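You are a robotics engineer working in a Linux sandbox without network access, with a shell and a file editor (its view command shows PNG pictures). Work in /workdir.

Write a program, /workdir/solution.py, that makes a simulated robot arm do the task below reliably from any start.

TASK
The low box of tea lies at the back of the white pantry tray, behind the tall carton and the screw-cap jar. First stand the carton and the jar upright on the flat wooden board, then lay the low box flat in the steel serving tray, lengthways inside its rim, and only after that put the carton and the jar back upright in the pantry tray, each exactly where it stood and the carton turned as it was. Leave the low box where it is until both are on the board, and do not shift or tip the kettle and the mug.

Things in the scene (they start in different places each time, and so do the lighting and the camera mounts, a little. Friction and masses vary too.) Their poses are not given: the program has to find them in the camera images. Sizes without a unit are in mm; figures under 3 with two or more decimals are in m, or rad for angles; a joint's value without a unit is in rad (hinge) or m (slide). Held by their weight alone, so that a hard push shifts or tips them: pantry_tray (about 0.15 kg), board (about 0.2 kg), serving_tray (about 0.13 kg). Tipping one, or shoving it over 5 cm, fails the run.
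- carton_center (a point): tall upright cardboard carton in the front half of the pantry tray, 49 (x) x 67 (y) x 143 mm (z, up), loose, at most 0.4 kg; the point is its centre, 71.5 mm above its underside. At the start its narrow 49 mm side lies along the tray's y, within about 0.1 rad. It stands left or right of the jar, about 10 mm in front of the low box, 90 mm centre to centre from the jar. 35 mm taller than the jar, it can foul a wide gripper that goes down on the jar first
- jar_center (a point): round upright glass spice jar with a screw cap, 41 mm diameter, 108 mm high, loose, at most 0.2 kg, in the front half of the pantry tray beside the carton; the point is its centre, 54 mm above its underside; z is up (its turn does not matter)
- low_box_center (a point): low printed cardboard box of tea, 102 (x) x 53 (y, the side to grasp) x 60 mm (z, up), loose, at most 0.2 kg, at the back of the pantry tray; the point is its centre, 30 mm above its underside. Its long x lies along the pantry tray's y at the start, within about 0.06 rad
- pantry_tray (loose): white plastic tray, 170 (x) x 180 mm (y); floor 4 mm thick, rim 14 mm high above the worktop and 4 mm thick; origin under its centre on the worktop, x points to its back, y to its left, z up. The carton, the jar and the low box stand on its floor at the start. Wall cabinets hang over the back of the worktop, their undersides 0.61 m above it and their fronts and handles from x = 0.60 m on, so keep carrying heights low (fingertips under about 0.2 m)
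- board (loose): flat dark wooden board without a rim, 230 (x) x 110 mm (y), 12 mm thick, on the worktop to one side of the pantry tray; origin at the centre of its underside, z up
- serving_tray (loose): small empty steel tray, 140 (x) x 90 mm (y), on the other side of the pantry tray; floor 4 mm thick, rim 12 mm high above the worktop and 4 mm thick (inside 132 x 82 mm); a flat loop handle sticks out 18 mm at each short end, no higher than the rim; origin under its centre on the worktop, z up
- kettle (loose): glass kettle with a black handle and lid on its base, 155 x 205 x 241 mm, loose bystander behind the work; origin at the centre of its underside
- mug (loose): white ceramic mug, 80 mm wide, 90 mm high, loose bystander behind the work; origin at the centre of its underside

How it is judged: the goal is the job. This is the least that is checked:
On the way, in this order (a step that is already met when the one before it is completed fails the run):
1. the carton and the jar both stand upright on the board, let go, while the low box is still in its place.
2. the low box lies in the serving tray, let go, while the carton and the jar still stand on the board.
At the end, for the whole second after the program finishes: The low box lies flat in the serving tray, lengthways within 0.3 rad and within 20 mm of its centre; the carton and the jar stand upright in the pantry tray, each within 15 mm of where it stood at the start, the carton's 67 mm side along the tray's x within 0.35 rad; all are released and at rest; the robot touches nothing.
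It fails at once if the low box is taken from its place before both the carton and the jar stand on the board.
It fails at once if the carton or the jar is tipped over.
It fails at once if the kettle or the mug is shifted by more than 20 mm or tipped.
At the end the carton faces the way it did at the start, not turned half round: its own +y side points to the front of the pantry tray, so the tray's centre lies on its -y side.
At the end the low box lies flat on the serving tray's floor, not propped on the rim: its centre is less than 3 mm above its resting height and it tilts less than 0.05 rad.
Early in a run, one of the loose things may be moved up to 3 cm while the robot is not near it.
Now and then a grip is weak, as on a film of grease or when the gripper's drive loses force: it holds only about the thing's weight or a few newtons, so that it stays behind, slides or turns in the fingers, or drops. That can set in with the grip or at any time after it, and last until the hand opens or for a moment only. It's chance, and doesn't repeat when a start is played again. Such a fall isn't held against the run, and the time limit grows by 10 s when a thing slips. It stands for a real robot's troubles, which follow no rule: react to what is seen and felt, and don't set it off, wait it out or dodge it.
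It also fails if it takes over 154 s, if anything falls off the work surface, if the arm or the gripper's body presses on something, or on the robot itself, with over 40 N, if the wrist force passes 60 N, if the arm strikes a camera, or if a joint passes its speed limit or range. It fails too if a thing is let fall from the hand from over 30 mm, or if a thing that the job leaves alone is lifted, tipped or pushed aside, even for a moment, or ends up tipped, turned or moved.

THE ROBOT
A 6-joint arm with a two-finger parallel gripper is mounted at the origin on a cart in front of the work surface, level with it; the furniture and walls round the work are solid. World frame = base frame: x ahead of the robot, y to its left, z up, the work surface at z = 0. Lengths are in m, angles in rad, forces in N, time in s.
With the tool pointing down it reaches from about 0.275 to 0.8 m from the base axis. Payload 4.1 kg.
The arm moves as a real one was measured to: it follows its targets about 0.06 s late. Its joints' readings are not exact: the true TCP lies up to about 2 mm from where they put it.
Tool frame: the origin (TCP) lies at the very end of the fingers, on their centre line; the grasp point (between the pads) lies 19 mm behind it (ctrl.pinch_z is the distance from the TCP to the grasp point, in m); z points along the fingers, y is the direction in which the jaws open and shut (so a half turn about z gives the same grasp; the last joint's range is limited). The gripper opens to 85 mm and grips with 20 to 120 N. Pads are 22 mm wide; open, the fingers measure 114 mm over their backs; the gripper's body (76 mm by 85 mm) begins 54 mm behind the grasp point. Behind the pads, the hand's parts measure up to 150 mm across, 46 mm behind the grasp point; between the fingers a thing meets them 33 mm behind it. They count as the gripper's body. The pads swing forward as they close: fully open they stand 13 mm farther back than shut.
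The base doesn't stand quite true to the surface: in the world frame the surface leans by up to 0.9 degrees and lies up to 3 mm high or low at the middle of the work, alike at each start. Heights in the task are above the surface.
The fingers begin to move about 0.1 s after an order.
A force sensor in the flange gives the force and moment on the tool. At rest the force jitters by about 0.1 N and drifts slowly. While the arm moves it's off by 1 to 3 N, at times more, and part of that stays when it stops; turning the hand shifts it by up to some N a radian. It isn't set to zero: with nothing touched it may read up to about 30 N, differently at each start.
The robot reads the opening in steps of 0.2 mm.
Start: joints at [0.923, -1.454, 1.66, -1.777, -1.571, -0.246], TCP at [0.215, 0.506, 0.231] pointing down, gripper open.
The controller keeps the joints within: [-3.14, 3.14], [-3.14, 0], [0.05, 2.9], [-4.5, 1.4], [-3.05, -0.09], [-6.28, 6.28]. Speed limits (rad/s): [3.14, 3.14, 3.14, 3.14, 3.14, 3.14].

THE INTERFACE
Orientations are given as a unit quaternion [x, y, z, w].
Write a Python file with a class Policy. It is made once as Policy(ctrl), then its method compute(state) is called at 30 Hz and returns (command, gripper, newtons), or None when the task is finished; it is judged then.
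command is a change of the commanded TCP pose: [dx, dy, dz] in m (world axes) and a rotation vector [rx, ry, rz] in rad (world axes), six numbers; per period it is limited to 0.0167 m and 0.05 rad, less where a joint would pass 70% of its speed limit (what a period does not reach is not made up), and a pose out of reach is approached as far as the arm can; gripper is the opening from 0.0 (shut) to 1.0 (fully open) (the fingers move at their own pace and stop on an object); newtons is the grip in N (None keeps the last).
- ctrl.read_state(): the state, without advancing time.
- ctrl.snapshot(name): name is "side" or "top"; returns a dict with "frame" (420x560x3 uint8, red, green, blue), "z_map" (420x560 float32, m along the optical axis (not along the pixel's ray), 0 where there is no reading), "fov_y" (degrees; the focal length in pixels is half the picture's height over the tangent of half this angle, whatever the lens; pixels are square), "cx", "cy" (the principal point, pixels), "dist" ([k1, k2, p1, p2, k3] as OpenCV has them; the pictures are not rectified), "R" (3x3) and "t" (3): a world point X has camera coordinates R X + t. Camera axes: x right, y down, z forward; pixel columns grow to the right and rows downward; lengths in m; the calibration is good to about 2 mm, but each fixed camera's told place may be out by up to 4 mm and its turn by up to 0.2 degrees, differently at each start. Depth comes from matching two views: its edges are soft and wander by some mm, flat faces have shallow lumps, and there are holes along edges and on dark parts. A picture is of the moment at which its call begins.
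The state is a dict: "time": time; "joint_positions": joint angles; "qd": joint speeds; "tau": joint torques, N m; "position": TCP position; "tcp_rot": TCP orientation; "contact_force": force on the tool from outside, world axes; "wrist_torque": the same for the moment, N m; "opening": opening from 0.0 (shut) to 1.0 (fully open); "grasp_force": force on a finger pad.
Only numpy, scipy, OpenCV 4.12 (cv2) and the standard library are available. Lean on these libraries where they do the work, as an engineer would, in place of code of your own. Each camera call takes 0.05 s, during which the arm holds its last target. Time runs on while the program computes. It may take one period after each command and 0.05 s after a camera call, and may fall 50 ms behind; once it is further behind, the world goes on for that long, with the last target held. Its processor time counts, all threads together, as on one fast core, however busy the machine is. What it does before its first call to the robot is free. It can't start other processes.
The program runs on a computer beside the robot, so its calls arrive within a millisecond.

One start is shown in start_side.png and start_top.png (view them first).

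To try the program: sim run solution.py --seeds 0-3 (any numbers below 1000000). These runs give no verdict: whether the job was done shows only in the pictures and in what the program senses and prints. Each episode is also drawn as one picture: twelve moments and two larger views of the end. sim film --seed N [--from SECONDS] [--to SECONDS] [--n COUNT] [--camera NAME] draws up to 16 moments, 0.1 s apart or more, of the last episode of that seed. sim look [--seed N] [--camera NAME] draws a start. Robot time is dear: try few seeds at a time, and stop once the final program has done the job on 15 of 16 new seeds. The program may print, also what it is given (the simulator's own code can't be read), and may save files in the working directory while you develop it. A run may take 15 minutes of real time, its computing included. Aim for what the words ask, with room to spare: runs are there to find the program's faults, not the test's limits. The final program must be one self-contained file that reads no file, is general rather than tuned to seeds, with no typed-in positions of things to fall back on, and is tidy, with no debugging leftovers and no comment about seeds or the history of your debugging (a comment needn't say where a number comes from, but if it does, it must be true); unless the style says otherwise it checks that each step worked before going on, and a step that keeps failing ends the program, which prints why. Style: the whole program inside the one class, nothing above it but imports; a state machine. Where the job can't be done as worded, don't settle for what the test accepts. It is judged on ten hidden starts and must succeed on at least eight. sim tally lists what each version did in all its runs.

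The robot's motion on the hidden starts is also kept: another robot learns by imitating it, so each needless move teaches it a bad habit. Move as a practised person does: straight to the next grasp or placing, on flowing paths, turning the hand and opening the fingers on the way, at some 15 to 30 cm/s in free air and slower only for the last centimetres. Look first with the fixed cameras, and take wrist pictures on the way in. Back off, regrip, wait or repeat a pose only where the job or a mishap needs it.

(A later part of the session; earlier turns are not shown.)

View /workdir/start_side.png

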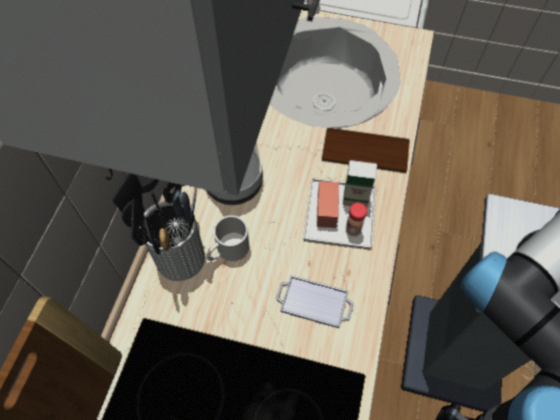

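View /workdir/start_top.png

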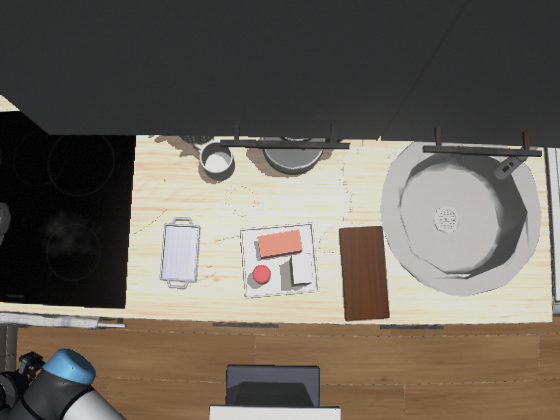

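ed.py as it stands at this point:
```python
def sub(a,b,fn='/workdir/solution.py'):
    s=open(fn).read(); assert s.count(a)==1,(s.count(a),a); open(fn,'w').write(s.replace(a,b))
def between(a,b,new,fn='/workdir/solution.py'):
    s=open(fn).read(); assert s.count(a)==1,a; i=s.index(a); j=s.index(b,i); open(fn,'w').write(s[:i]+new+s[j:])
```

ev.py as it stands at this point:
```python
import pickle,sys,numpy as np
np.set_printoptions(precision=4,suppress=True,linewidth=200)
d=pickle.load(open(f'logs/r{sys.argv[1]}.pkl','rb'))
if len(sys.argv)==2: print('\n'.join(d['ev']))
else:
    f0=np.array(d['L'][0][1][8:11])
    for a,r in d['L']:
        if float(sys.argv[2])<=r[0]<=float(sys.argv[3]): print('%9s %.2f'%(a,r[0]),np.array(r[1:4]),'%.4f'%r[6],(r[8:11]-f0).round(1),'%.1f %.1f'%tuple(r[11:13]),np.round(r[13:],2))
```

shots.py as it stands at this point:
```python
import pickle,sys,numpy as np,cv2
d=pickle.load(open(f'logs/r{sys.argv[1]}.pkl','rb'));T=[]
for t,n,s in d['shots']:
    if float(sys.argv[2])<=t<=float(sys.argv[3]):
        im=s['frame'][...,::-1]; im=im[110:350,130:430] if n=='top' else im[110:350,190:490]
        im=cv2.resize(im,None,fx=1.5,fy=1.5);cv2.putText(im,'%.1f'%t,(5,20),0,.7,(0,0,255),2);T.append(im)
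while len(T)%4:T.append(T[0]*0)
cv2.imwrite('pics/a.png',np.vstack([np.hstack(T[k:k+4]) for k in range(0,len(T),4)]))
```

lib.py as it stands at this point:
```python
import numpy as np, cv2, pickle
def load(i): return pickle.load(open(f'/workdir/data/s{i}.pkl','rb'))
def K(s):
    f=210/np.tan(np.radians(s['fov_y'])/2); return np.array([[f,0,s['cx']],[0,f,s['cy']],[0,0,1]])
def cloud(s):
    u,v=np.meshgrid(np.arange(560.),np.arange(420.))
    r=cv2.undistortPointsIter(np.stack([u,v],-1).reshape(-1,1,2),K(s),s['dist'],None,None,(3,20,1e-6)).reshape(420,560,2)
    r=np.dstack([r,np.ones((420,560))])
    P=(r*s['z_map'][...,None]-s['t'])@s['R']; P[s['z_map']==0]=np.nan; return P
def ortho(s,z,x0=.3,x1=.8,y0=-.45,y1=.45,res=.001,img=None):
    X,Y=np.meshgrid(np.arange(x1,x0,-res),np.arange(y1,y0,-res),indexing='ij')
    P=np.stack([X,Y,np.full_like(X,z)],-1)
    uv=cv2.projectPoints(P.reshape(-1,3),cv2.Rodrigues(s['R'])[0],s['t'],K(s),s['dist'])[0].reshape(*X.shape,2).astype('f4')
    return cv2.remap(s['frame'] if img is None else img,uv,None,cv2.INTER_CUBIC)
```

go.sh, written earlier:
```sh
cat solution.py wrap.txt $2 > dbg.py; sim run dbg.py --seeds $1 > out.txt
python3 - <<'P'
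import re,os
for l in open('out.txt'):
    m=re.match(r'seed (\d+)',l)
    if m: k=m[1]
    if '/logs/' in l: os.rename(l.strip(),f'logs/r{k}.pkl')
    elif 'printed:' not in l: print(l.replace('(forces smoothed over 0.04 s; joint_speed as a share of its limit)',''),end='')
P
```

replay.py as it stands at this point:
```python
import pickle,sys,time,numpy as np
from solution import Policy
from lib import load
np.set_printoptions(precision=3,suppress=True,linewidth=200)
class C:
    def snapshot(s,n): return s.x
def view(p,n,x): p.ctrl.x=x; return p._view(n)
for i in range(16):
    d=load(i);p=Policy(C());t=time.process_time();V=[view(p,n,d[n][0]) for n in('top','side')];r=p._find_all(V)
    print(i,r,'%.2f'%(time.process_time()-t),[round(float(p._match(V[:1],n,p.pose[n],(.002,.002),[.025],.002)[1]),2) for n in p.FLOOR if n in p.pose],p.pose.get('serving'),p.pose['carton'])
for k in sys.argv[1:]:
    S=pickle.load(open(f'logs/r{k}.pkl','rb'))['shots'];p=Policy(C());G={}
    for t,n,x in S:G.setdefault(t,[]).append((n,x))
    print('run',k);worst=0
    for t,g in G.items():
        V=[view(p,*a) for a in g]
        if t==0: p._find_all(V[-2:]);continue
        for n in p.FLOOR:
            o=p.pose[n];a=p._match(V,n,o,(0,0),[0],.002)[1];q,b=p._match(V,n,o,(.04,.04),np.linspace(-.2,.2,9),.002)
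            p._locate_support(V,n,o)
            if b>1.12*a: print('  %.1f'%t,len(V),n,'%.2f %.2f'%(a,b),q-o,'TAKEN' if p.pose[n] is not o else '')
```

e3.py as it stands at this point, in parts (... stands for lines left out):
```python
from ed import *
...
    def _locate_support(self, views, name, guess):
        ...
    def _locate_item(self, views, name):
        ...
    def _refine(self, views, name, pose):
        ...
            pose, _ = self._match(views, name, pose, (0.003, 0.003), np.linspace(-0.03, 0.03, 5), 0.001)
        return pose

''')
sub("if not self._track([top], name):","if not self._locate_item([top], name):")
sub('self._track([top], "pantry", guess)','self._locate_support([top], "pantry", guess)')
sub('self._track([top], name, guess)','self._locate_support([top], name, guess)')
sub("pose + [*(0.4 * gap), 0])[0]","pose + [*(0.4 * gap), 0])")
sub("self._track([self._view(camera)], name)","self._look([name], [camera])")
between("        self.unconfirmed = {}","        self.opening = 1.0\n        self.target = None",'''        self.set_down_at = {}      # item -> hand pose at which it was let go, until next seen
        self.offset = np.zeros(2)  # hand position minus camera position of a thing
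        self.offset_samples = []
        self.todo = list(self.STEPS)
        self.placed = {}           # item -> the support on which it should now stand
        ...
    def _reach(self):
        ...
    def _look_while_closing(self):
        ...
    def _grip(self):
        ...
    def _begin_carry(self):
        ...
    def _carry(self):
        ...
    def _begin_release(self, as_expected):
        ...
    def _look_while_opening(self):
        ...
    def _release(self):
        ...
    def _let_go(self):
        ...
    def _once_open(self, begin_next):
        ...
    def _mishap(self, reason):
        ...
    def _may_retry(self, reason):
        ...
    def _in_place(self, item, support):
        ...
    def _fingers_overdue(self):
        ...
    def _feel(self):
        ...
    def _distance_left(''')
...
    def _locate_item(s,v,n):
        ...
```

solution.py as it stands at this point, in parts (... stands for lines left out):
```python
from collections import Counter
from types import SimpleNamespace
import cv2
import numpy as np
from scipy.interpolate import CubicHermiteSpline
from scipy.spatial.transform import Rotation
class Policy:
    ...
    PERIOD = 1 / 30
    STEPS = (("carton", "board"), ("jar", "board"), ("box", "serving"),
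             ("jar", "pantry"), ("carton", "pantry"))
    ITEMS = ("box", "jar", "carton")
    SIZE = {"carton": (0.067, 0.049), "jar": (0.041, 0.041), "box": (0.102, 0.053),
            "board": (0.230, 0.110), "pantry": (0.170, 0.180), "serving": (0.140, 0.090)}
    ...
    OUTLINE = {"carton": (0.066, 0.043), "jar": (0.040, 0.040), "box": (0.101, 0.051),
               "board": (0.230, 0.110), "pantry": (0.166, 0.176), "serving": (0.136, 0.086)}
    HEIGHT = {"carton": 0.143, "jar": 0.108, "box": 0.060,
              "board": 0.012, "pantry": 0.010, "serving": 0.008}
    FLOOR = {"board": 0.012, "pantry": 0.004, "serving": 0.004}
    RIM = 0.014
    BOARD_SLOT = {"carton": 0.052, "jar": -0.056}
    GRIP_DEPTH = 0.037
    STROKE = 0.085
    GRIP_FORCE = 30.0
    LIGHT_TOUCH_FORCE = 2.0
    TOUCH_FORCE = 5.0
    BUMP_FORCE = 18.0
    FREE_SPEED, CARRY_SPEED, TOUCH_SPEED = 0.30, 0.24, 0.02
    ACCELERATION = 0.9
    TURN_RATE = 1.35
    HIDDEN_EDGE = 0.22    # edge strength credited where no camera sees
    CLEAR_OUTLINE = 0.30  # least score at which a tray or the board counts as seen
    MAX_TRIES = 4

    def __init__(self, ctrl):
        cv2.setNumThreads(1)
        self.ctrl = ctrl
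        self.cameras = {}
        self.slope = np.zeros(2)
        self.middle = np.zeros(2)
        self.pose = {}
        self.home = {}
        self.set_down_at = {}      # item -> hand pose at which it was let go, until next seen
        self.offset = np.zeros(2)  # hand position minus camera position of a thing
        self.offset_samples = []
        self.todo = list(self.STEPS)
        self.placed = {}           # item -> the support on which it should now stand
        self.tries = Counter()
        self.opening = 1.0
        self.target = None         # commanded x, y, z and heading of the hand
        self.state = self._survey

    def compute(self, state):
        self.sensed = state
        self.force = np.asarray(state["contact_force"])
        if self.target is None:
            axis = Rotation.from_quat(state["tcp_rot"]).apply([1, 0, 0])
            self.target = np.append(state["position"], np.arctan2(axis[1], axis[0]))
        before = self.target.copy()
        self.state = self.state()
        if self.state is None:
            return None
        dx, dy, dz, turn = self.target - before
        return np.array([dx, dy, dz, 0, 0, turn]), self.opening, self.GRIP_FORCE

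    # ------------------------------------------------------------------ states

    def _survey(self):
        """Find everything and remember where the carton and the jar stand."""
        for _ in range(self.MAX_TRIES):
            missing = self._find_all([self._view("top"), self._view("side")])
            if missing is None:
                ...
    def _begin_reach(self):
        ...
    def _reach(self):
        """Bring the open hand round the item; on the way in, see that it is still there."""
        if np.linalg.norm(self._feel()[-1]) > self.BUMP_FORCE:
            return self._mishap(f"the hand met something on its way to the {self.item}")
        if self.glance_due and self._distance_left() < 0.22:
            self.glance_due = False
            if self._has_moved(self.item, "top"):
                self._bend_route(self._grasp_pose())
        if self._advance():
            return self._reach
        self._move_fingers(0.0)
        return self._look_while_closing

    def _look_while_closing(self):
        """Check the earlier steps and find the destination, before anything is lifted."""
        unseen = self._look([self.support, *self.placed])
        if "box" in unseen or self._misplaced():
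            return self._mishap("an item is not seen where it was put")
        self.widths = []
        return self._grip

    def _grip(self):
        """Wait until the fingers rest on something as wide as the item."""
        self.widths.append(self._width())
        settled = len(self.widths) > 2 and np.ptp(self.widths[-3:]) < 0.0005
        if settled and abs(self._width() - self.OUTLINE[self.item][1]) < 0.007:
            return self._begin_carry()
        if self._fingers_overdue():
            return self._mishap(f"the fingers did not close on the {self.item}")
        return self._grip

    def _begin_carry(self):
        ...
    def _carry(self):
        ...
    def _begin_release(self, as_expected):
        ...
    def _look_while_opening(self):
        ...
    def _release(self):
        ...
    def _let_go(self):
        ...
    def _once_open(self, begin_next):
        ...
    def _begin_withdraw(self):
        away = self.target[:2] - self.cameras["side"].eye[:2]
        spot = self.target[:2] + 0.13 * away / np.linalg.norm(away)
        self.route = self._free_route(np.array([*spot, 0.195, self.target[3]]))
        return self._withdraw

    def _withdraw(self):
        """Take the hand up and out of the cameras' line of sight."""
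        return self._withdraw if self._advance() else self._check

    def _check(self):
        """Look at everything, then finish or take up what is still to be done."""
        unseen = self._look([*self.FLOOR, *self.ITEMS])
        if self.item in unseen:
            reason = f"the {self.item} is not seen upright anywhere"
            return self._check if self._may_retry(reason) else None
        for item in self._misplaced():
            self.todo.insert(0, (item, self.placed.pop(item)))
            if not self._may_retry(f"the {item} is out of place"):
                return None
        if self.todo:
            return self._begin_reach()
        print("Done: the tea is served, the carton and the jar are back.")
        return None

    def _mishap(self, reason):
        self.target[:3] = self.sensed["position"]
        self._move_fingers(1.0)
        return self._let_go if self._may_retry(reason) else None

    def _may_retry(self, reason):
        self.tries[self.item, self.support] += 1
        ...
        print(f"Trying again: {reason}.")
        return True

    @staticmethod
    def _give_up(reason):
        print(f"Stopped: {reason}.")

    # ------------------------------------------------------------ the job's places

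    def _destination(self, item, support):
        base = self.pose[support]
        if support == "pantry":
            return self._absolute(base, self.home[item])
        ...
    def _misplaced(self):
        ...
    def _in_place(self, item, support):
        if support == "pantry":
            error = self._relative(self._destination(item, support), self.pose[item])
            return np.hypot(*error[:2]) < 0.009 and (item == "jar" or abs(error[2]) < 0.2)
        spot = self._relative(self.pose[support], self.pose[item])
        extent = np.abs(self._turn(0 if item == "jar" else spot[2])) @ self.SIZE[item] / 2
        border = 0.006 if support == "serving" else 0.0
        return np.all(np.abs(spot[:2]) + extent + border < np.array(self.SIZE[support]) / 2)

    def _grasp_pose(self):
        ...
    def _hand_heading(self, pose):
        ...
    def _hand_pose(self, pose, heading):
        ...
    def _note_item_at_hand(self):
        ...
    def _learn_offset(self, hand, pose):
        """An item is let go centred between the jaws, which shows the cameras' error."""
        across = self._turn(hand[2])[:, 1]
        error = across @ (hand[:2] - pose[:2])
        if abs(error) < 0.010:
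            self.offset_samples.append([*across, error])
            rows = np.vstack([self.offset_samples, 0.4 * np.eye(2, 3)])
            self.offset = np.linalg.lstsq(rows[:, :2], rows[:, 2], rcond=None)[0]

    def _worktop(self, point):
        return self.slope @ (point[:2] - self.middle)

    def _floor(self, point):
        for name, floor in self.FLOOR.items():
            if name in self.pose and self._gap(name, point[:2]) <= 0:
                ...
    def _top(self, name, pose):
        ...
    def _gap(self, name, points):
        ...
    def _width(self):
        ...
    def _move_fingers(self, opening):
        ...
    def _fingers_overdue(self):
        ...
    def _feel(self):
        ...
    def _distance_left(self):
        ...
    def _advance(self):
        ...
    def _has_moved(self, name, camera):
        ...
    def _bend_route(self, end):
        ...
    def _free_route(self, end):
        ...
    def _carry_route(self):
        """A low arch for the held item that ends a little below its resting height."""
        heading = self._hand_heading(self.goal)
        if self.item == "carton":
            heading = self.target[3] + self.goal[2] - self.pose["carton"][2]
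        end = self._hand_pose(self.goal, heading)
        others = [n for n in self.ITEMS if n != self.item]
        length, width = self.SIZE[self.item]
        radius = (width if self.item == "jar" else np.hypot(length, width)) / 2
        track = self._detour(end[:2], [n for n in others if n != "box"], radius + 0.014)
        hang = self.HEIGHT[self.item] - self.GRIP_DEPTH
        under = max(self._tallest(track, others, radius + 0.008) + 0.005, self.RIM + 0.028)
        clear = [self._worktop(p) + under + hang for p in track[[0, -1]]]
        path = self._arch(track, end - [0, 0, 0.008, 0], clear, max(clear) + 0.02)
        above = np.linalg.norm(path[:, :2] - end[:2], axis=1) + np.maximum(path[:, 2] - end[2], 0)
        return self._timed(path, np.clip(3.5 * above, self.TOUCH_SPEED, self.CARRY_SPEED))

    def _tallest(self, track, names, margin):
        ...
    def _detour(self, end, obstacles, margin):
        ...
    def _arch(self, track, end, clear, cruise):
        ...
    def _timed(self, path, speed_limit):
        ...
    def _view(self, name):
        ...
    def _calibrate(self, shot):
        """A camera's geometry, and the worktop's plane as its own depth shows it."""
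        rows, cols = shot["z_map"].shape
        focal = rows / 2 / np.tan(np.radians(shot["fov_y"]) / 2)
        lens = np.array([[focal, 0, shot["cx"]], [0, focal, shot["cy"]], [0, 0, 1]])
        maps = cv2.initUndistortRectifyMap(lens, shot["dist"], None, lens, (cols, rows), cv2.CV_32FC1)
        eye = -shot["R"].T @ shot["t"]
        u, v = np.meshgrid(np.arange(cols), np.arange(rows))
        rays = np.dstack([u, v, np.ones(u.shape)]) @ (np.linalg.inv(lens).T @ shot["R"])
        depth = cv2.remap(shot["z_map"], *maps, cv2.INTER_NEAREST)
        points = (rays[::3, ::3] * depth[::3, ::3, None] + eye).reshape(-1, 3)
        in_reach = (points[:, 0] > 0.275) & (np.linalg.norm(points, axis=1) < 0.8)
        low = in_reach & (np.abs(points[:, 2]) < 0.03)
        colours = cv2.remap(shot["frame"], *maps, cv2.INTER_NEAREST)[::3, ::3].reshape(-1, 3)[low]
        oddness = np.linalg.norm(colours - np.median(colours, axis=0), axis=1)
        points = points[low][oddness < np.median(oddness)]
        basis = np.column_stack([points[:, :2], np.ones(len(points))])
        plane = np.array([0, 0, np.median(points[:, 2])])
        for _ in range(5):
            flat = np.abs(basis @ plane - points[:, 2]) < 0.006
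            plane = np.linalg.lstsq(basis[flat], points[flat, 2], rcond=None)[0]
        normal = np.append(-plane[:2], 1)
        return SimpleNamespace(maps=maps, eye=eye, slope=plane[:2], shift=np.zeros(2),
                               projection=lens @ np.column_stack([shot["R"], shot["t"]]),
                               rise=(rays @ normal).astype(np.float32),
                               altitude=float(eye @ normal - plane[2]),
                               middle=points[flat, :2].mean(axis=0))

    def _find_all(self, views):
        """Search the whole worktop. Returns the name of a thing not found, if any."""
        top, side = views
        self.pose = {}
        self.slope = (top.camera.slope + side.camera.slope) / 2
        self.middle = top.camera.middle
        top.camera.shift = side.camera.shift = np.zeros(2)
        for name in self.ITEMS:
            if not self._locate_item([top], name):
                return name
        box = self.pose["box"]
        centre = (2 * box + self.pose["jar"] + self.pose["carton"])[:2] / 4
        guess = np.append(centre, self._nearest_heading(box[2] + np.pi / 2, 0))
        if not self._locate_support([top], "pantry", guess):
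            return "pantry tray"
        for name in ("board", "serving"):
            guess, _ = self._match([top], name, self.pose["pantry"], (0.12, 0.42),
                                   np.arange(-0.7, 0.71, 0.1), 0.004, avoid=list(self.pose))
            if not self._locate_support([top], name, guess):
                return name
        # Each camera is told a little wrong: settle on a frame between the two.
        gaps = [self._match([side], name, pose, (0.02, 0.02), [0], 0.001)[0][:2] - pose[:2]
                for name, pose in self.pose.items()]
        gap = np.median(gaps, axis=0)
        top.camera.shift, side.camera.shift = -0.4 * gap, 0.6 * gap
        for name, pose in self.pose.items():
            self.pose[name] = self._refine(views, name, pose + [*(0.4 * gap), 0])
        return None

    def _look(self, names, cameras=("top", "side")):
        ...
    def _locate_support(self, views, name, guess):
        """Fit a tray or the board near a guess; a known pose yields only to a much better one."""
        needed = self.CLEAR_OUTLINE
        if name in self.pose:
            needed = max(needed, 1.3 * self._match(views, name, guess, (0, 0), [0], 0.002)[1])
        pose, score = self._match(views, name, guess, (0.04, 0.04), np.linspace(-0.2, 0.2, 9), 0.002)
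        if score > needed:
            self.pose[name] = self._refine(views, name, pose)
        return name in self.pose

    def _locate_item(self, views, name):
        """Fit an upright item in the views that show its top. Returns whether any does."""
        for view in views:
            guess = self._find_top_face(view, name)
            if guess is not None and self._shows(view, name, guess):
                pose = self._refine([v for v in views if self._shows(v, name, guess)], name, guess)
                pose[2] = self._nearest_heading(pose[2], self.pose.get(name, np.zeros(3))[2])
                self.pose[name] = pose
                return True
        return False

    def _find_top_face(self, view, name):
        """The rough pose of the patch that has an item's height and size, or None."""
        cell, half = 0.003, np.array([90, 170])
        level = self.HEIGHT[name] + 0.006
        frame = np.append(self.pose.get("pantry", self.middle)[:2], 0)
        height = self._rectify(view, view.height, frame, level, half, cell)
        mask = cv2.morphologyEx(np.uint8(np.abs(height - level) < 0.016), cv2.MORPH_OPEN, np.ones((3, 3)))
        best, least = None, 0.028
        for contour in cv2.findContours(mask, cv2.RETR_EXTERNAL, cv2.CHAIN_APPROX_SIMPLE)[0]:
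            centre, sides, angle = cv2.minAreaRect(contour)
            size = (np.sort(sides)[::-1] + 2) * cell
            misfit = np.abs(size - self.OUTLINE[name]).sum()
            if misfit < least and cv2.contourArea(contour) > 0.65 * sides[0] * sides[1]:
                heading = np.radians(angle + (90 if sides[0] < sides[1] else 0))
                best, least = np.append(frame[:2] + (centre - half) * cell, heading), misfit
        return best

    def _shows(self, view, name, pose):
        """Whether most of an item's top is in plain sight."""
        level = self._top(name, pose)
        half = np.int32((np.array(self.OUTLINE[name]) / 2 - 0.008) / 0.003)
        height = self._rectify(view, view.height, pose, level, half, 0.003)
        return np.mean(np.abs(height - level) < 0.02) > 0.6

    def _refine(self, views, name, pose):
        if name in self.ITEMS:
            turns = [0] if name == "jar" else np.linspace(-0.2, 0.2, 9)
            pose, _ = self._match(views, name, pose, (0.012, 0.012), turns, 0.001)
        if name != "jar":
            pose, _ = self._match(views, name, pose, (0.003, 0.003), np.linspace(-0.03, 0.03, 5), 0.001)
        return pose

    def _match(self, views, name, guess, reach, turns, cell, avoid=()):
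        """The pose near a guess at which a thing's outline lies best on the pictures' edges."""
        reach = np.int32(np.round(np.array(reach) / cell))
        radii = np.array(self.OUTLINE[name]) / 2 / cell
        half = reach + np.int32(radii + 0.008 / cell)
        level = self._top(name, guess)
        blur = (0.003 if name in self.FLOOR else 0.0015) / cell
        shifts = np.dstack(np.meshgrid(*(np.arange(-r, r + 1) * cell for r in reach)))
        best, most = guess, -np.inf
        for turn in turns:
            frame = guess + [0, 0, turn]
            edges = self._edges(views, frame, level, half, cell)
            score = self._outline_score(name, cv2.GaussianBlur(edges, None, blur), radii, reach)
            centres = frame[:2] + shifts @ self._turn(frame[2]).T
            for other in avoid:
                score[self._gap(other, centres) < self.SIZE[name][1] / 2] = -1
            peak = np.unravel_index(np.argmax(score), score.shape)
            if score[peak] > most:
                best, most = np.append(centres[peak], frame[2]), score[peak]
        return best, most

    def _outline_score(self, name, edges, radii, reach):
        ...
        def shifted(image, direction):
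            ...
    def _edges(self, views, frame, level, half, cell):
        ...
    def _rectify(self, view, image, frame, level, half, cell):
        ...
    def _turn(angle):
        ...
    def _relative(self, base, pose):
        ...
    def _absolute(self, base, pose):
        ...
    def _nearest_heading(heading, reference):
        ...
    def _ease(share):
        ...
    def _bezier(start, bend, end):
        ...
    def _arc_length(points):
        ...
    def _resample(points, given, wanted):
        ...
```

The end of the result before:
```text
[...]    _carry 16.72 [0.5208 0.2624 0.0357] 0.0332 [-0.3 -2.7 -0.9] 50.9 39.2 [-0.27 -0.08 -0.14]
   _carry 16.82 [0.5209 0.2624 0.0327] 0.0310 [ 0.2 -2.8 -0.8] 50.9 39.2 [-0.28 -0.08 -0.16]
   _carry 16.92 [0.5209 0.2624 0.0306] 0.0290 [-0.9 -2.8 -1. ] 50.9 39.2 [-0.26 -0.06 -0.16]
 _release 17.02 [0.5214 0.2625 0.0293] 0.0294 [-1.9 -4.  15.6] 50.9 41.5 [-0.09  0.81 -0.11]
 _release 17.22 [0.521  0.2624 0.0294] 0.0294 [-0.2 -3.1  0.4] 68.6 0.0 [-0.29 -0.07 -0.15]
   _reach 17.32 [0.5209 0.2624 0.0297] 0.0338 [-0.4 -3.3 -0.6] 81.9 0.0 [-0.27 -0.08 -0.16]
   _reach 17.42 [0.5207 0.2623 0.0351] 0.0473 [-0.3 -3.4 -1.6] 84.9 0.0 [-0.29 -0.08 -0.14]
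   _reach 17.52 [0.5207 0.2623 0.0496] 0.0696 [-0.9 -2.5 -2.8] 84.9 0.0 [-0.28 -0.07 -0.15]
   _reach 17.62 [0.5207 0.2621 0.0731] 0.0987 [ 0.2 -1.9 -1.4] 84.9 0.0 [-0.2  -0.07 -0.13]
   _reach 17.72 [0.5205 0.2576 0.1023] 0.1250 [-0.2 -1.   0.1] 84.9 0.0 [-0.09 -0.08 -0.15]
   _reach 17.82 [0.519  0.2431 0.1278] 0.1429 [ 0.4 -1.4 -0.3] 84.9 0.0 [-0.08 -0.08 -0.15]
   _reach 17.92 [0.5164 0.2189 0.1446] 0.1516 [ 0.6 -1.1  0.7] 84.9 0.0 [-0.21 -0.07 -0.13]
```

```bash
cd /workdir; cat > e4.py <<'E'
from ed import *
sub("needed = max(needed, 1.3 * self._match","needed = max(0.35, 1.5 * self._match")
sub("needed = self.CLEAR_OUTLINE","needed = self.HIDDEN_EDGE")
sub("    HIDDEN_EDGE = 0.22    # edge","    HIDDEN_EDGE = 0.22  # edge")
sub("    CLEAR_OUTLINE = 0.30  # least score at which a tray or the board counts as seen\n","")
between("        before = self.target.copy()","    # ----------",'''            self.commanded = self.target.copy()
        self.state = self.state()
        if self.state is None:
            return None
        step = self.target - self.commanded
        step /= max(1.0, np.linalg.norm(step[:3]) / 0.014, abs(step[3]) / 0.049)
        self.commanded += step
        return np.array([*step[:3], 0, 0, step[3]]), self.opening, self.GRIP_FORCE

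''')
sub("# commanded x, y","# wanted x, y")
sub('''        if self.item in unseen:
            reason = f"the {self.item} is not seen upright anywhere"
''','''        lost = [n for n in unseen if n == self.item or n == "box" and n in self.set_down_at]
        if lost:
            reason = f"the {lost[0]} is not seen upright anywhere"
''')
sub('''    def _mishap(self, reason):
        self.target[:3] = self.sensed["position"]
''','''    def _mishap(self, reason):
''')
sub('''            return self._mishap(f"the hand met''','''            self.target[:3] = self.sensed["position"]
            return self._mishap(f"the hand met''')
sub('if "box" in unseen or self._misplaced():','if "box" in self.set_down_at or self._misplaced():')
sub('unseen = self._look([self.support, *self.placed])','self._look([self.support, *self.placed])')
sub("self.RIM + 0.028","self.RIM + 0.032")
E
python3 e4.py; rm logs/*; bash go.sh 16-23
```

```text
seed 16: ran (44.65 s, 0.25 s of it while the program computed)
  peaks : {'wrist_N': 21.73, 'joint_speed': 0.55}
    Trying again: an item is not seen where it was put.
    Trying again: the jar is out of place.
    Trying again: the fingers did not close on the jar.
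    Done: the tea is served, the carton and the jar are back.
    carton [ 0.0014 -0.0015  0.02  ] jar [ 0.0002 -0.0003] box [ 0.0018 -0.0048  0.0004] off [-0.0019  0.0007] moved [29, 0, 0]
    dz [' -0.5', ' -0.3', ' -0.1', ' 1.0', ' 0.3', ' 0.4'] ['2.87 MOVED board [ 0.4637 -0.1785  0.085 ]', '15.08 see jar NO', '20.82 see carton NO', '28.32 see jar NO']
seed 17: ran (31.74 s, 0.17 s of it while the program computed)
  peaks : {'wrist_N': 21.95, 'joint_speed': 0.52}
    Done: the tea is served, the carton and the jar are back.
    carton [-0.0003 -0.0003  0.0213] jar [0.0018 0.0014] box [-0.003   0.0018  0.0087] off [0.0006 0.0003] moved [0, 0, 23]
    dz [' 0.2', ' 0.5', ' 0.3', ' -0.7', ' -0.2'] ['14.36 MOVED serving [ 0.5307 -0.198   0.0263]', '30.29 see box NO']
seed 18: ran (30.2 s, 0.3 s of it while the program computed)
  peaks : {'wrist_N': 17.07, 'joint_speed': 0.54}
    Done: the tea is served, the carton and the jar are back.
    carton [-0.0009  0.0008  0.0007] jar [0.0026 0.0011] box [-0.005   0.0061  0.0057] off [ 0.0039 -0.0029] moved [0, 0, 16]
    dz [' -0.3', ' -0.3', ' 0.5', ' 0.3', ' 0.2'] ['13.56 MOVED serving [ 0.5145 -0.2075  0.07  ]']
seed 19: ran (29.73 s, 0.13 s of it while the program computed)
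  peaks : {'wrist_N': 19.03, 'joint_speed': 0.54}
    Done: the tea is served, the carton and the jar are back.
    carton [0.0027 0.0009 0.    ] jar [0.0016 0.    ] box [-0.002   0.0063 -0.0243] off [ 0.003  -0.0024] moved [0, 0, 28]
    dz [' -0.3', ' -0.2', ' 0.5', ' -0.1', ' 0.3'] ['6.27 see jar NO', '13.40 MOVED serving [ 0.46   -0.1984 -0.0257]', '23.87 see jar NO', '28.33 see box NO']
seed 20: ran (30.49 s, 0.16 s of it while the program computed)
  peaks : {'wrist_N': 16.67, 'joint_speed': 0.54}
    Done: the tea is served, the carton and the jar are back.
    carton [-0.0017 -0.0008 -0.0118] jar [0.0023 0.0003] box [-0.007  -0.0013  0.005 ] off [-0.0008  0.0023] moved [21, 0, 0]
    dz [' 0.8', ' 0.9', ' -0.4', ' -0.9', ' -0.5'] ['4.31 MOVED board [0.4855 0.2325 0.115 ]']
seed 21: ran (30.72 s, 0.25 s of it while the program computed)
  peaks : {'wrist_N': 19.91, 'joint_speed': 0.56}
    Done: the tea is served, the carton and the jar are back.
    carton [ 0.0014  0.0008 -0.0089] jar [ 0.0038 -0.0016] box [-0.0056  0.0057  0.0057] off [ 0.0034 -0.0015] moved [0, 0, 21]
    dz [' 0.1', ' -0.1', ' 0.3', ' -0.1', ' -0.2'] ['6.58 see jar NO', '13.92 MOVED serving [ 0.5563 -0.2039  0.0469]', '24.68 see jar NO']
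seed 22: ran (31.63 s, 0.17 s of it while the program computed)
  peaks : {'wrist_N': 18.63, 'joint_speed': 0.55}
    Done: the tea is served, the carton and the jar are back.
    carton [-0.0019  0.0007  0.0044] jar [-0.0005  0.0002] box [-0.003   0.0011  0.0093] off [-0.0004  0.0005] moved [16, 0, 0]
    dz [' 0.2', ' 0.0', ' 0.3', ' -0.1', ' -0.1'] ['0.00 see jar NO', '5.38 MOVED board [0.4928 0.2695 0.085 ]']
seed 23: ran (30.31 s, 0.31 s of it while the program computed)
  peaks : {'wrist_N': 15.77, 'joint_speed': 0.55}
    Done: the tea is served, the carton and the jar are back.
    carton [ 0.0007 -0.002   0.0167] jar [-0.0015  0.    ] box [ 0.0002 -0.0027  0.0007] off [-0.0017 -0.0004] moved [0, 0, 16]
    dz [' 0.1', ' 0.2', ' 0.5', ' -0.2', ' 0.2'] ['13.72 MOVED serving [0.4925 0.2422 0.1087]']
seed 16 drawn, picture: /workdir/pics/film_34_16.png
seed 17 drawn, picture: /workdir/pics/film_34_17.png
seed 18 drawn, picture: /workdir/pics/film_34_18.png
seed 19 drawn, picture: /workdir/pics/film_34_19.png
seed 20 drawn, picture: /workdir/pics/film_34_20.png
seed 21 drawn, picture: /workdir/pics/film_34_21.png
seed 22 drawn, picture: /workdir/pics/film_34_22.png
seed 23 drawn, picture: /workdir/pics/film_34_23.png
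8 run
```

```bash
cd /workdir; python3 ev.py 16 | sed -n '8,62p'; python3 shots.py 16 13 25; python3 - <<'E'
import pickle,numpy as np,cv2,glob
from solution import Policy
class C:
    def snapshot(s,n): return s.x
T=[]
for k in (22,16,19,21):
  S=pickle.load(open(f'logs/r{k}.pkl','rb'))['shots'];p=Policy(C());row=[]
  for t,n,x in S[:12]:
    if n!='top':continue
    p.ctrl.x=x;v=p._view(n);h=p._rectify(v,v.height,np.array([.5,.03,0]),.114,np.array([40,40]),.003)
    im=cv2.applyColorMap(np.uint8(np.clip(h/.18,0,1)*255),cv2.COLORMAP_TURBO);im[h==-1]=0;im[abs(h-.114)<.016]=255;row.append(cv2.resize(im,None,fx=3,fy=3,interpolation=0))
  T.append(np.hstack(row[:5]))
cv2.imwrite('pics/b.png',np.vstack(T))
E
```

View /workdir/pics/a.png

View /workdir/pics/b.png

```text
   1.48 see carton [ 0.4706  0.0584 -0.1   ]
2.83 _look_while_closing pos [0.4711 0.0585 0.1117] tgt [ 0.4712  0.0585  0.1103 -0.085 ] w 84.9 gf 0.0
   2.87 MOVED board [ 0.4637 -0.1785  0.085 ]
2.87 _grip pos [0.4711 0.0585 0.1107] tgt [ 0.4712  0.0585  0.1103 -0.085 ] w 84.9 gf 0.0
3.30 _carry pos [0.4714 0.0586 0.1105] tgt [ 0.4712  0.0585  0.1103 -0.085 ] w 44.1 gf 29.8
6.15 _look_while_opening pos [ 0.5154 -0.1741  0.1171] tgt [ 0.5155 -0.1741  0.1171 -0.085 ] w 44.1 gf 32.2 dz -0.5
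   6.18 see jar [ 0.4647 -0.033  -1.5708]
6.18 _release pos [ 0.5157 -0.1741  0.1171] tgt [ 0.5155 -0.1741  0.1171 -0.085 ] w 44.1 gf 32.9
6.38 _reach pos [ 0.5155 -0.1741  0.1171] tgt [ 0.5155 -0.1741  0.1171 -0.085 ] w 62.0 gf 0.0
8.05 _look_while_closing pos [ 0.4645 -0.0329  0.0765] tgt [ 0.4647 -0.033   0.0751 -0.085 ] w 84.9 gf 0.0
   8.08 see carton [ 0.5156 -0.1726 -0.1   ]
8.08 _grip pos [ 0.4645 -0.033   0.0754] tgt [ 0.4647 -0.033   0.0751 -0.085 ] w 84.9 gf 0.0
8.55 _carry pos [ 0.4648 -0.033   0.0752] tgt [ 0.4647 -0.033   0.0751 -0.085 ] w 40.2 gf 31.9
10.62 _look_while_opening pos [ 0.4078 -0.1846  0.0825] tgt [ 0.4078 -0.1846  0.0825  0.0992] w 40.2 gf 33.1 dz -0.3
   10.65 see box [0.5388 0.0093 1.5153]
10.65 _release pos [ 0.4081 -0.1847  0.0824] tgt [ 0.4078 -0.1846  0.0825  0.0992] w 40.2 gf 34.3
10.85 _reach pos [ 0.4078 -0.1846  0.0825] tgt [ 0.4078 -0.1846  0.0825  0.0992] w 58.2 gf 0.0
13.48 _look_while_closing pos [0.5386 0.0079 0.0285] tgt [0.5387 0.0079 0.0271 1.5153] w 84.9 gf 0.0
   13.52 see carton [ 0.5154 -0.1731 -0.1   ]
   13.52 see jar [ 0.494   0.027  -2.8966]
13.52 _let_go pos [0.5385 0.0079 0.0273] tgt [0.5387 0.0079 0.0271 1.5153] w 84.9 gf 0.0
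13.65 _withdraw pos [0.5387 0.0079 0.027 ] tgt [0.5387 0.0079 0.0271 1.5153] w 77.3 gf 0.0
15.05 _check pos [ 0.5452 -0.1205  0.195 ] tgt [ 0.5453 -0.1219  0.195   1.5153] w 84.9 gf 0.0
   15.08 see box [0.5388 0.0086 1.5174]
   15.08 see jar NO
   15.08 see carton [ 0.5259 -0.1582 -1.4578]
15.08 _reach pos [ 0.5452 -0.1216  0.195 ] tgt [ 0.5453 -0.1219  0.195   1.5153] w 84.9 gf 0.0
16.52 _look_while_closing pos [0.4938 0.0257 0.0766] tgt [0.4939 0.0256 0.0752 1.5153] w 84.9 gf 0.0
   16.55 see carton [ 0.5151 -0.1724 -0.1   ]
16.55 _grip pos [0.4938 0.0257 0.0755] tgt [0.4939 0.0256 0.0752 1.5153] w 84.9 gf 0.0
19.05 _let_go pos [0.4939 0.0256 0.0752] tgt [0.4939 0.0256 0.0752 1.5153] w 0.0 gf 0.0
19.55 _withdraw pos [0.4939 0.0256 0.0752] tgt [0.4939 0.0256 0.0752 1.5153] w 57.9 gf 0.0
20.78 _check pos [ 0.4915 -0.1029  0.195 ] tgt [ 0.4915 -0.1043  0.195   1.5153] w 84.9 gf 0.0
   20.82 see box [0.5381 0.009  1.5208]
   20.82 see jar [ 0.4068 -0.1824 -2.0344]
   20.82 see carton NO
20.82 _reach pos [ 0.4915 -0.104   0.195 ] tgt [ 0.4915 -0.1043  0.195   1.5153] w 84.9 gf 0.0
22.82 _look_while_closing pos [ 0.4066 -0.1836  0.0841] tgt [ 0.4067 -0.1837  0.0828  0.0922] w 84.9 gf 0.0
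   22.85 see carton [ 0.5149 -0.1732 -0.1   ]
22.85 _grip pos [ 0.4066 -0.1836  0.0831] tgt [ 0.4067 -0.1837  0.0828  0.0922] w 84.9 gf 0.0
23.32 _carry pos [ 0.4068 -0.1838  0.0829] tgt [ 0.4067 -0.1837  0.0828  0.0922] w 40.2 gf 30.3
25.42 _look_while_opening pos [ 0.4079 -0.1847  0.0826] tgt [ 0.4078 -0.1846  0.0826  0.0944] w 40.2 gf 32.8 dz -0.1
   25.45 see box [0.5386 0.0088 1.5182]
25.45 _release pos [ 0.4082 -0.1848  0.0826] tgt [ 0.4078 -0.1846  0.0826  0.0944] w 40.2 gf 33.1
25.65 _reach pos [ 0.4078 -0.1846  0.0827] tgt [ 0.4078 -0.1846  0.0826  0.0944] w 58.0 gf 0.0
28.28 _look_while_closing pos [0.5384 0.0075 0.0285] tgt [0.5385 0.0075 0.0271 1.5182] w 84.9 gf 0.0
   28.32 see carton [ 0.5151 -0.1724 -0.1   ]
   28.32 see jar NO
28.32 _grip pos [0.5383 0.0075 0.0273] tgt [0.5385 0.0075 0.0271 1.5182] w 84.9 gf 0.0
28.72 _carry pos [0.5387 0.0074 0.0273] tgt [0.5385 0.0075 0.0271 1.5182] w 51.1 gf 32.8
31.35 _look_while_opening pos [0.5117 0.238  0.0288] tgt [0.5117 0.238  0.0288 0.065 ] w 51.1 gf 33.3 dz 1.0
   31.38 see jar [ 0.4087 -0.1845 -1.5708]
31.38 _release pos [0.512  0.2381 0.0287] tgt [0.5117 0.238  0.0288 0.065 ] w 51.1 gf 34.2
31.58 _reach pos [0.5117 0.238  0.0288] tgt [0.5117 0.238  0.0288 0.065 ] w 68.6 gf 0.0
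34.32 _look_while_closing pos [ 0.4078 -0.1851  0.0841] tgt [ 0.4079 -0.1852  0.0828  0.1133] w 84.9 gf 0.0
```

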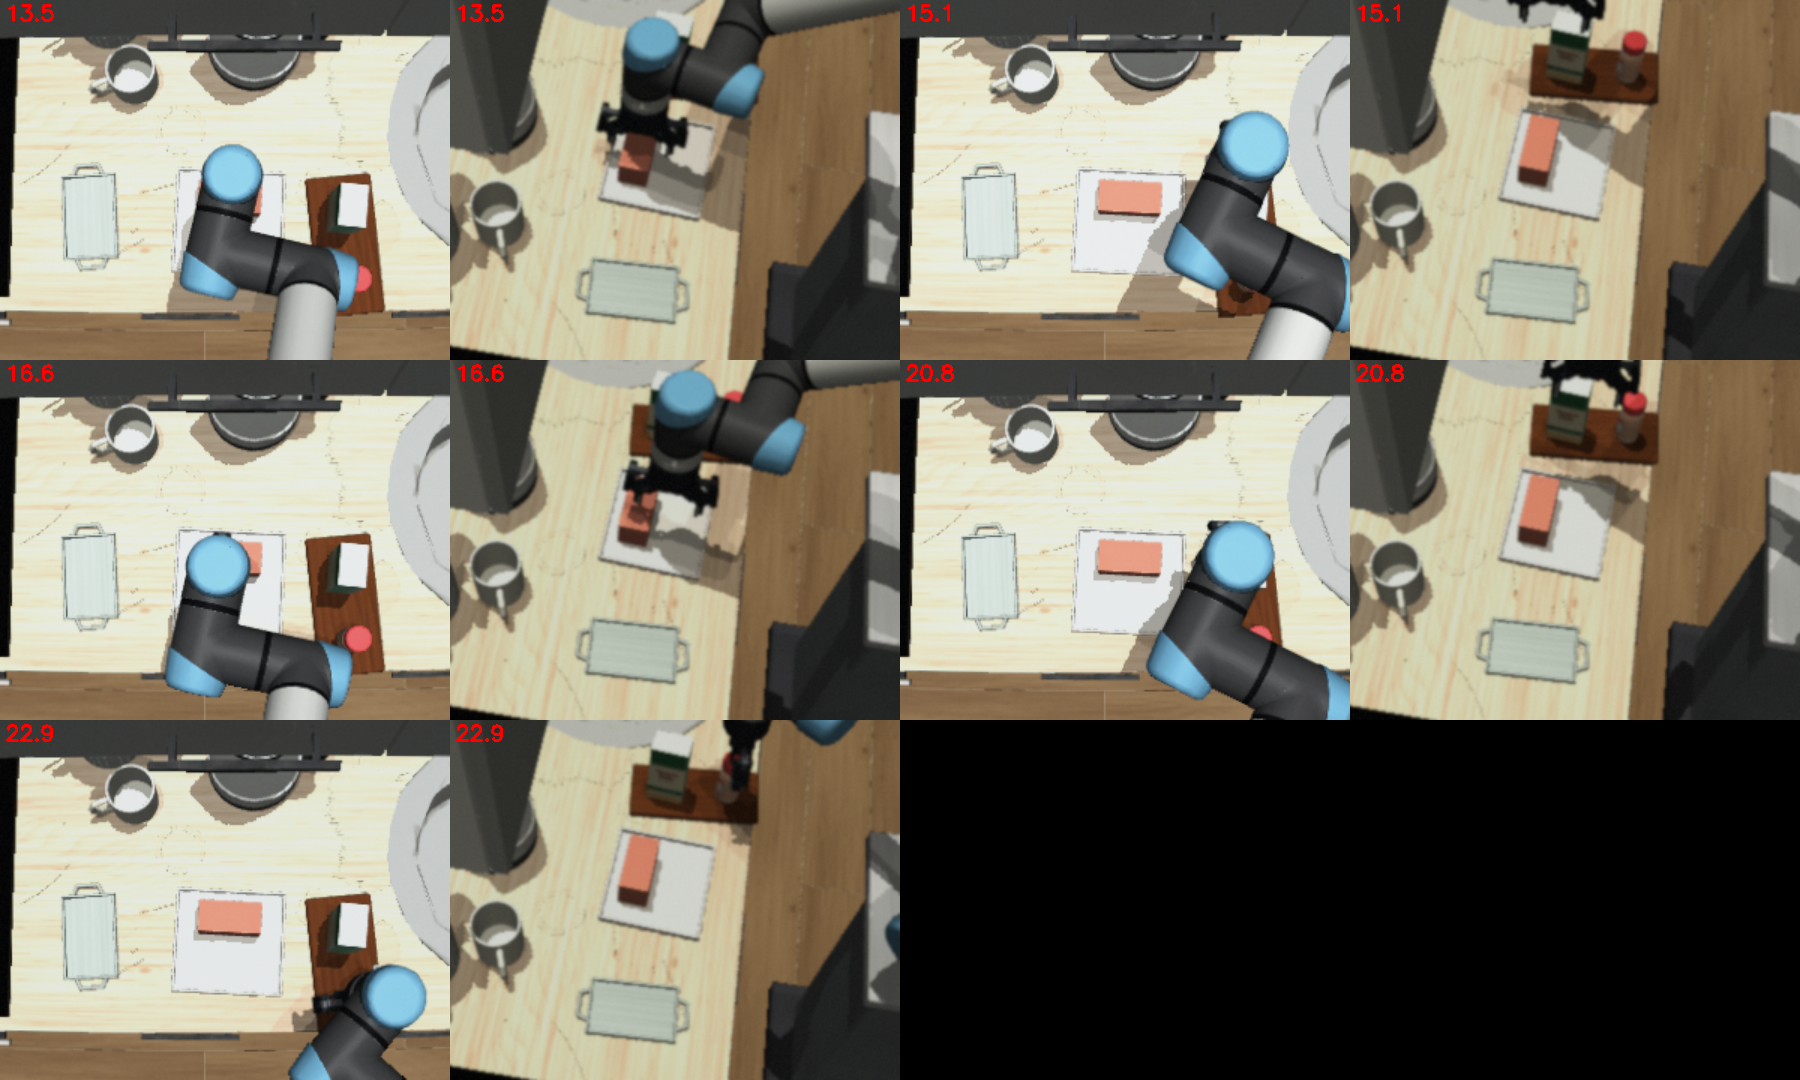

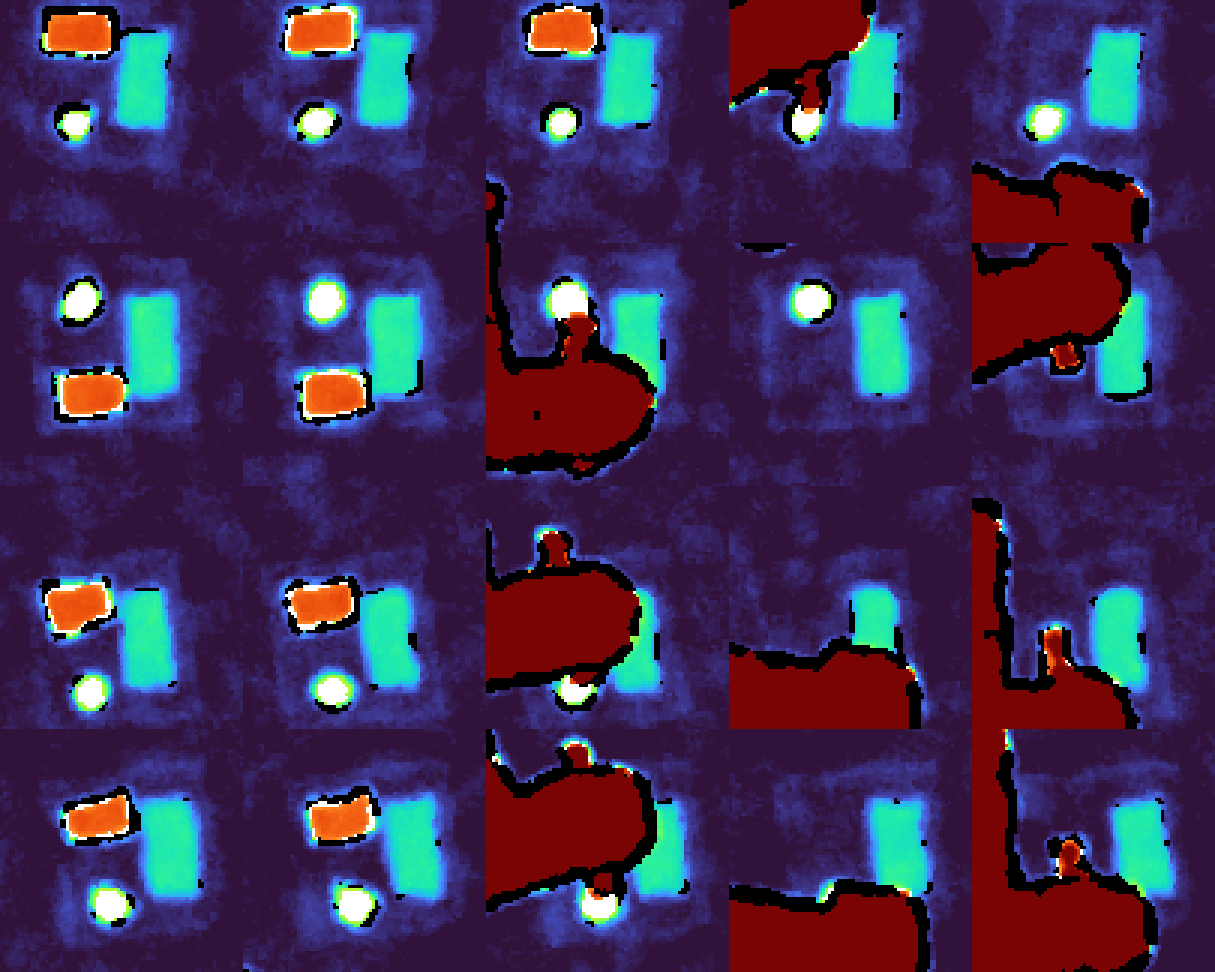

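```bash
cd /workdir; cat > e5.py <<'E'
from ed import *
between('    def _locate_item(','    def _find_top_face(','''    def _locate_item(self, views, name):
        """Fit an upright item in the views that show its top. Returns whether any does."""
        known = self.pose.get(name)
        fits = []
        for guess in [known] + [self._find_top_face(view, name) for view in views]:
            if guess is None or any(self._alike(name, guess, pose) for pose, _ in fits):
                continue
            showing = [view for view in views if self._shows(view, name, guess)]
            if showing:
                fits.append(self._refine(showing, name, guess))
        if fits:
            pose, _ = max(fits, key=lambda fit: fit[1])
            pose[2] = self._nearest_heading(pose[2], 0 if known is None else known[2])
            self.pose[name] = pose
        return bool(fits)

    def _alike(self, name, pose, other):
        turn = 0 if name == "jar" else self._nearest_heading(pose[2] - other[2], 0)
        return np.linalg.norm(pose[:2] - other[:2]) < 0.009 and abs(turn) < 0.2

''')
between('''            error = self._relative(self._destination(item, support), self.pose[item])''','        spot = self._relative(self.pose[support]','''            return self._alike(item, self.pose[item], self._destination(item, support))
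''')
between('        mask = cv2.morphologyEx','    def _shows(','''        mask = np.uint8(np.abs(height - level) < 0.016)
        mask = cv2.morphologyEx(mask, cv2.MORPH_OPEN, np.ones((3, 3)))
        best, least = None, 0.028
        for contour in cv2.findContours(mask, cv2.RETR_EXTERNAL, cv2.CHAIN_APPROX_SIMPLE)[0]:
            centre, sides, angle = cv2.minAreaRect(contour)
            spot = frame[:2] + (centre - half) * cell
            is_hand = self.target[2] < level and np.linalg.norm(spot - self.target[:2]) < 0.08
            is_solid = cv2.contourArea(contour) > 0.6 * sides[0] * sides[1]
            misfit = np.abs((np.sort(sides)[::-1] + 3) * cell - self.OUTLINE[name]).sum()
            if misfit < least and is_solid and not is_hand:
                heading = np.radians(angle + (90 if sides[0] < sides[1] else 0))
                best, least = np.append(spot, heading), misfit
        return best

''')
sub("/ 2 - 0.008) / 0.003)","/ 2 - 0.010) / 0.003)")
between('    def _refine(','    def _match(','''    def _refine(self, views, name, pose):
        if name == "jar":
            return self._match(views, name, pose, (0.014, 0.014), [0], 0.001)
        if name in self.ITEMS:
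            pose, _ = self._match(views, name, pose, (0.012, 0.012), np.linspace(-0.2, 0.2, 9), 0.0015)
        return self._match(views, name, pose, (0.003, 0.003), np.linspace(-0.03, 0.03, 5), 0.001)

''')
sub("pose + [*(0.4 * gap), 0])","pose + [*(0.4 * gap), 0])[0]")
between("            self.offset_samples.append","    def _worktop",'''            self.offset_samples.append(error * across)
            self.offset = np.sum(self.offset_samples, axis=0) / (len(self.offset_samples) + 0.5)

''')
sub('''        if self._fingers_overdue():
            return self._mishap''','''        if self._fingers_overdue() or self._width() < self.OUTLINE[self.item][1] / 2:
            return self._mishap''')
between("        away = self.target","        return self._withdraw\n",'''        self.route = self._free_route(np.array([self.PARK_X, self.target[1], self.PARK_Z, self.target[3]]))
''')
sub("    STROKE =","    PARK_X, PARK_Z = 0.32, 0.195\n    STROKE =")
sub("Take the hand up and out of","Draw the hand up and back, out of")
sub("maps=maps, eye=eye, ","maps=maps, ")
between('        lost = [n for n in unseen','            return self._check if','''        if unseen:
            reason = f"the {unseen[0]} is not seen upright anywhere"
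''')
sub("'off',s.offset","'off',np.array(s.offset_samples).reshape(-1,2)[:,1]",'wrap.txt')
E
python3 e5.py; cat > replay2.py <<'E'
import pickle,sys,time,numpy as np
from solution import Policy
from lib import load
np.set_printoptions(precision=4,suppress=True,linewidth=200)
class C:
    def snapshot(s,n): return s.x
def view(p,n,x): p.ctrl.x=x; return p._view(n)
for i in range(16):
    d=load(i);p=Policy(C());p.target=np.array([.2,.5,.23,1]);V=[view(p,n,d[n][0]) for n in('top','side')];r=p._find_all(V)
    print(i,r,p.pose['carton'],[sum((f:=p._find_top_face(v:=view(p,'top',x),n)) is None or not p._shows(v,n,f) or np.linalg.norm((f-p.pose[n])[:2])>.01 for x in d['top']) for n in p.ITEMS])
for k in sys.argv[1:]:
    D=pickle.load(open(f'logs/r{k}.pkl','rb'));p=Policy(C());G={};L={r[0]:(a,r) for a,r in D['L']}
    for t,n,x in D['shots']:G.setdefault(t,[]).append((n,x))
    print('run',k);last={}
    for t,g in G.items():
        V=[view(p,*a) for a in g];a,r=L[t];p.target=np.array(r[4:8])
        if t==0: p._find_all(V[:2]);continue
        o=''
        for n in p.ITEMS:
            q=p.pose[n]
            if a=='_look_while_opening' and abs(r[11]/1000-p.OUTLINE[n][1])<.0015: p.pose[n]=p.target[[0,1,3]];last[n]=1;continue
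            if np.linalg.norm(q[:2]-p.target[:2])<.02: continue
            if p._locate_item(V,n):
                e=p.pose[n]-q
                if last.pop(n,0) or np.linalg.norm(e[:2])>.003:o+=' %s %s'%(n,e)
        if o:print('  %.1f'%t,o)
E
python3 replay2.py 16 17 18 19 20 21 22 23
```

```text
Traceback (most recent call last):
  File "/workdir/replay2.py", line 9, in <module>
    d=load(i);p=Policy(C());p.target=np.array([.2,.5,.23,1]);V=[view(p,n,d[n][0]) for n in('top','side')];r=p._find_all(V)
                                                                                                            ~~~~~~~~~~~^^^
  File "/workdir/solution.py", line 486, in _find_all
    guess, _ = self._match([top], name, self.pose["pantry"], (0.12, 0.42),
               ~~~~~~~~~~~^^^^^^^^^^^^^^^^^^^^^^^^^^^^^^^^^^^^^^^^^^^^^^^^
  File "/workdir/solution.py", line 586, in _match
    frame = guess + [0, 0, turn]
            ~~~~~~^~~~~~~~~~~~~~
TypeError: can only concatenate tuple (not "list") to tuple
```

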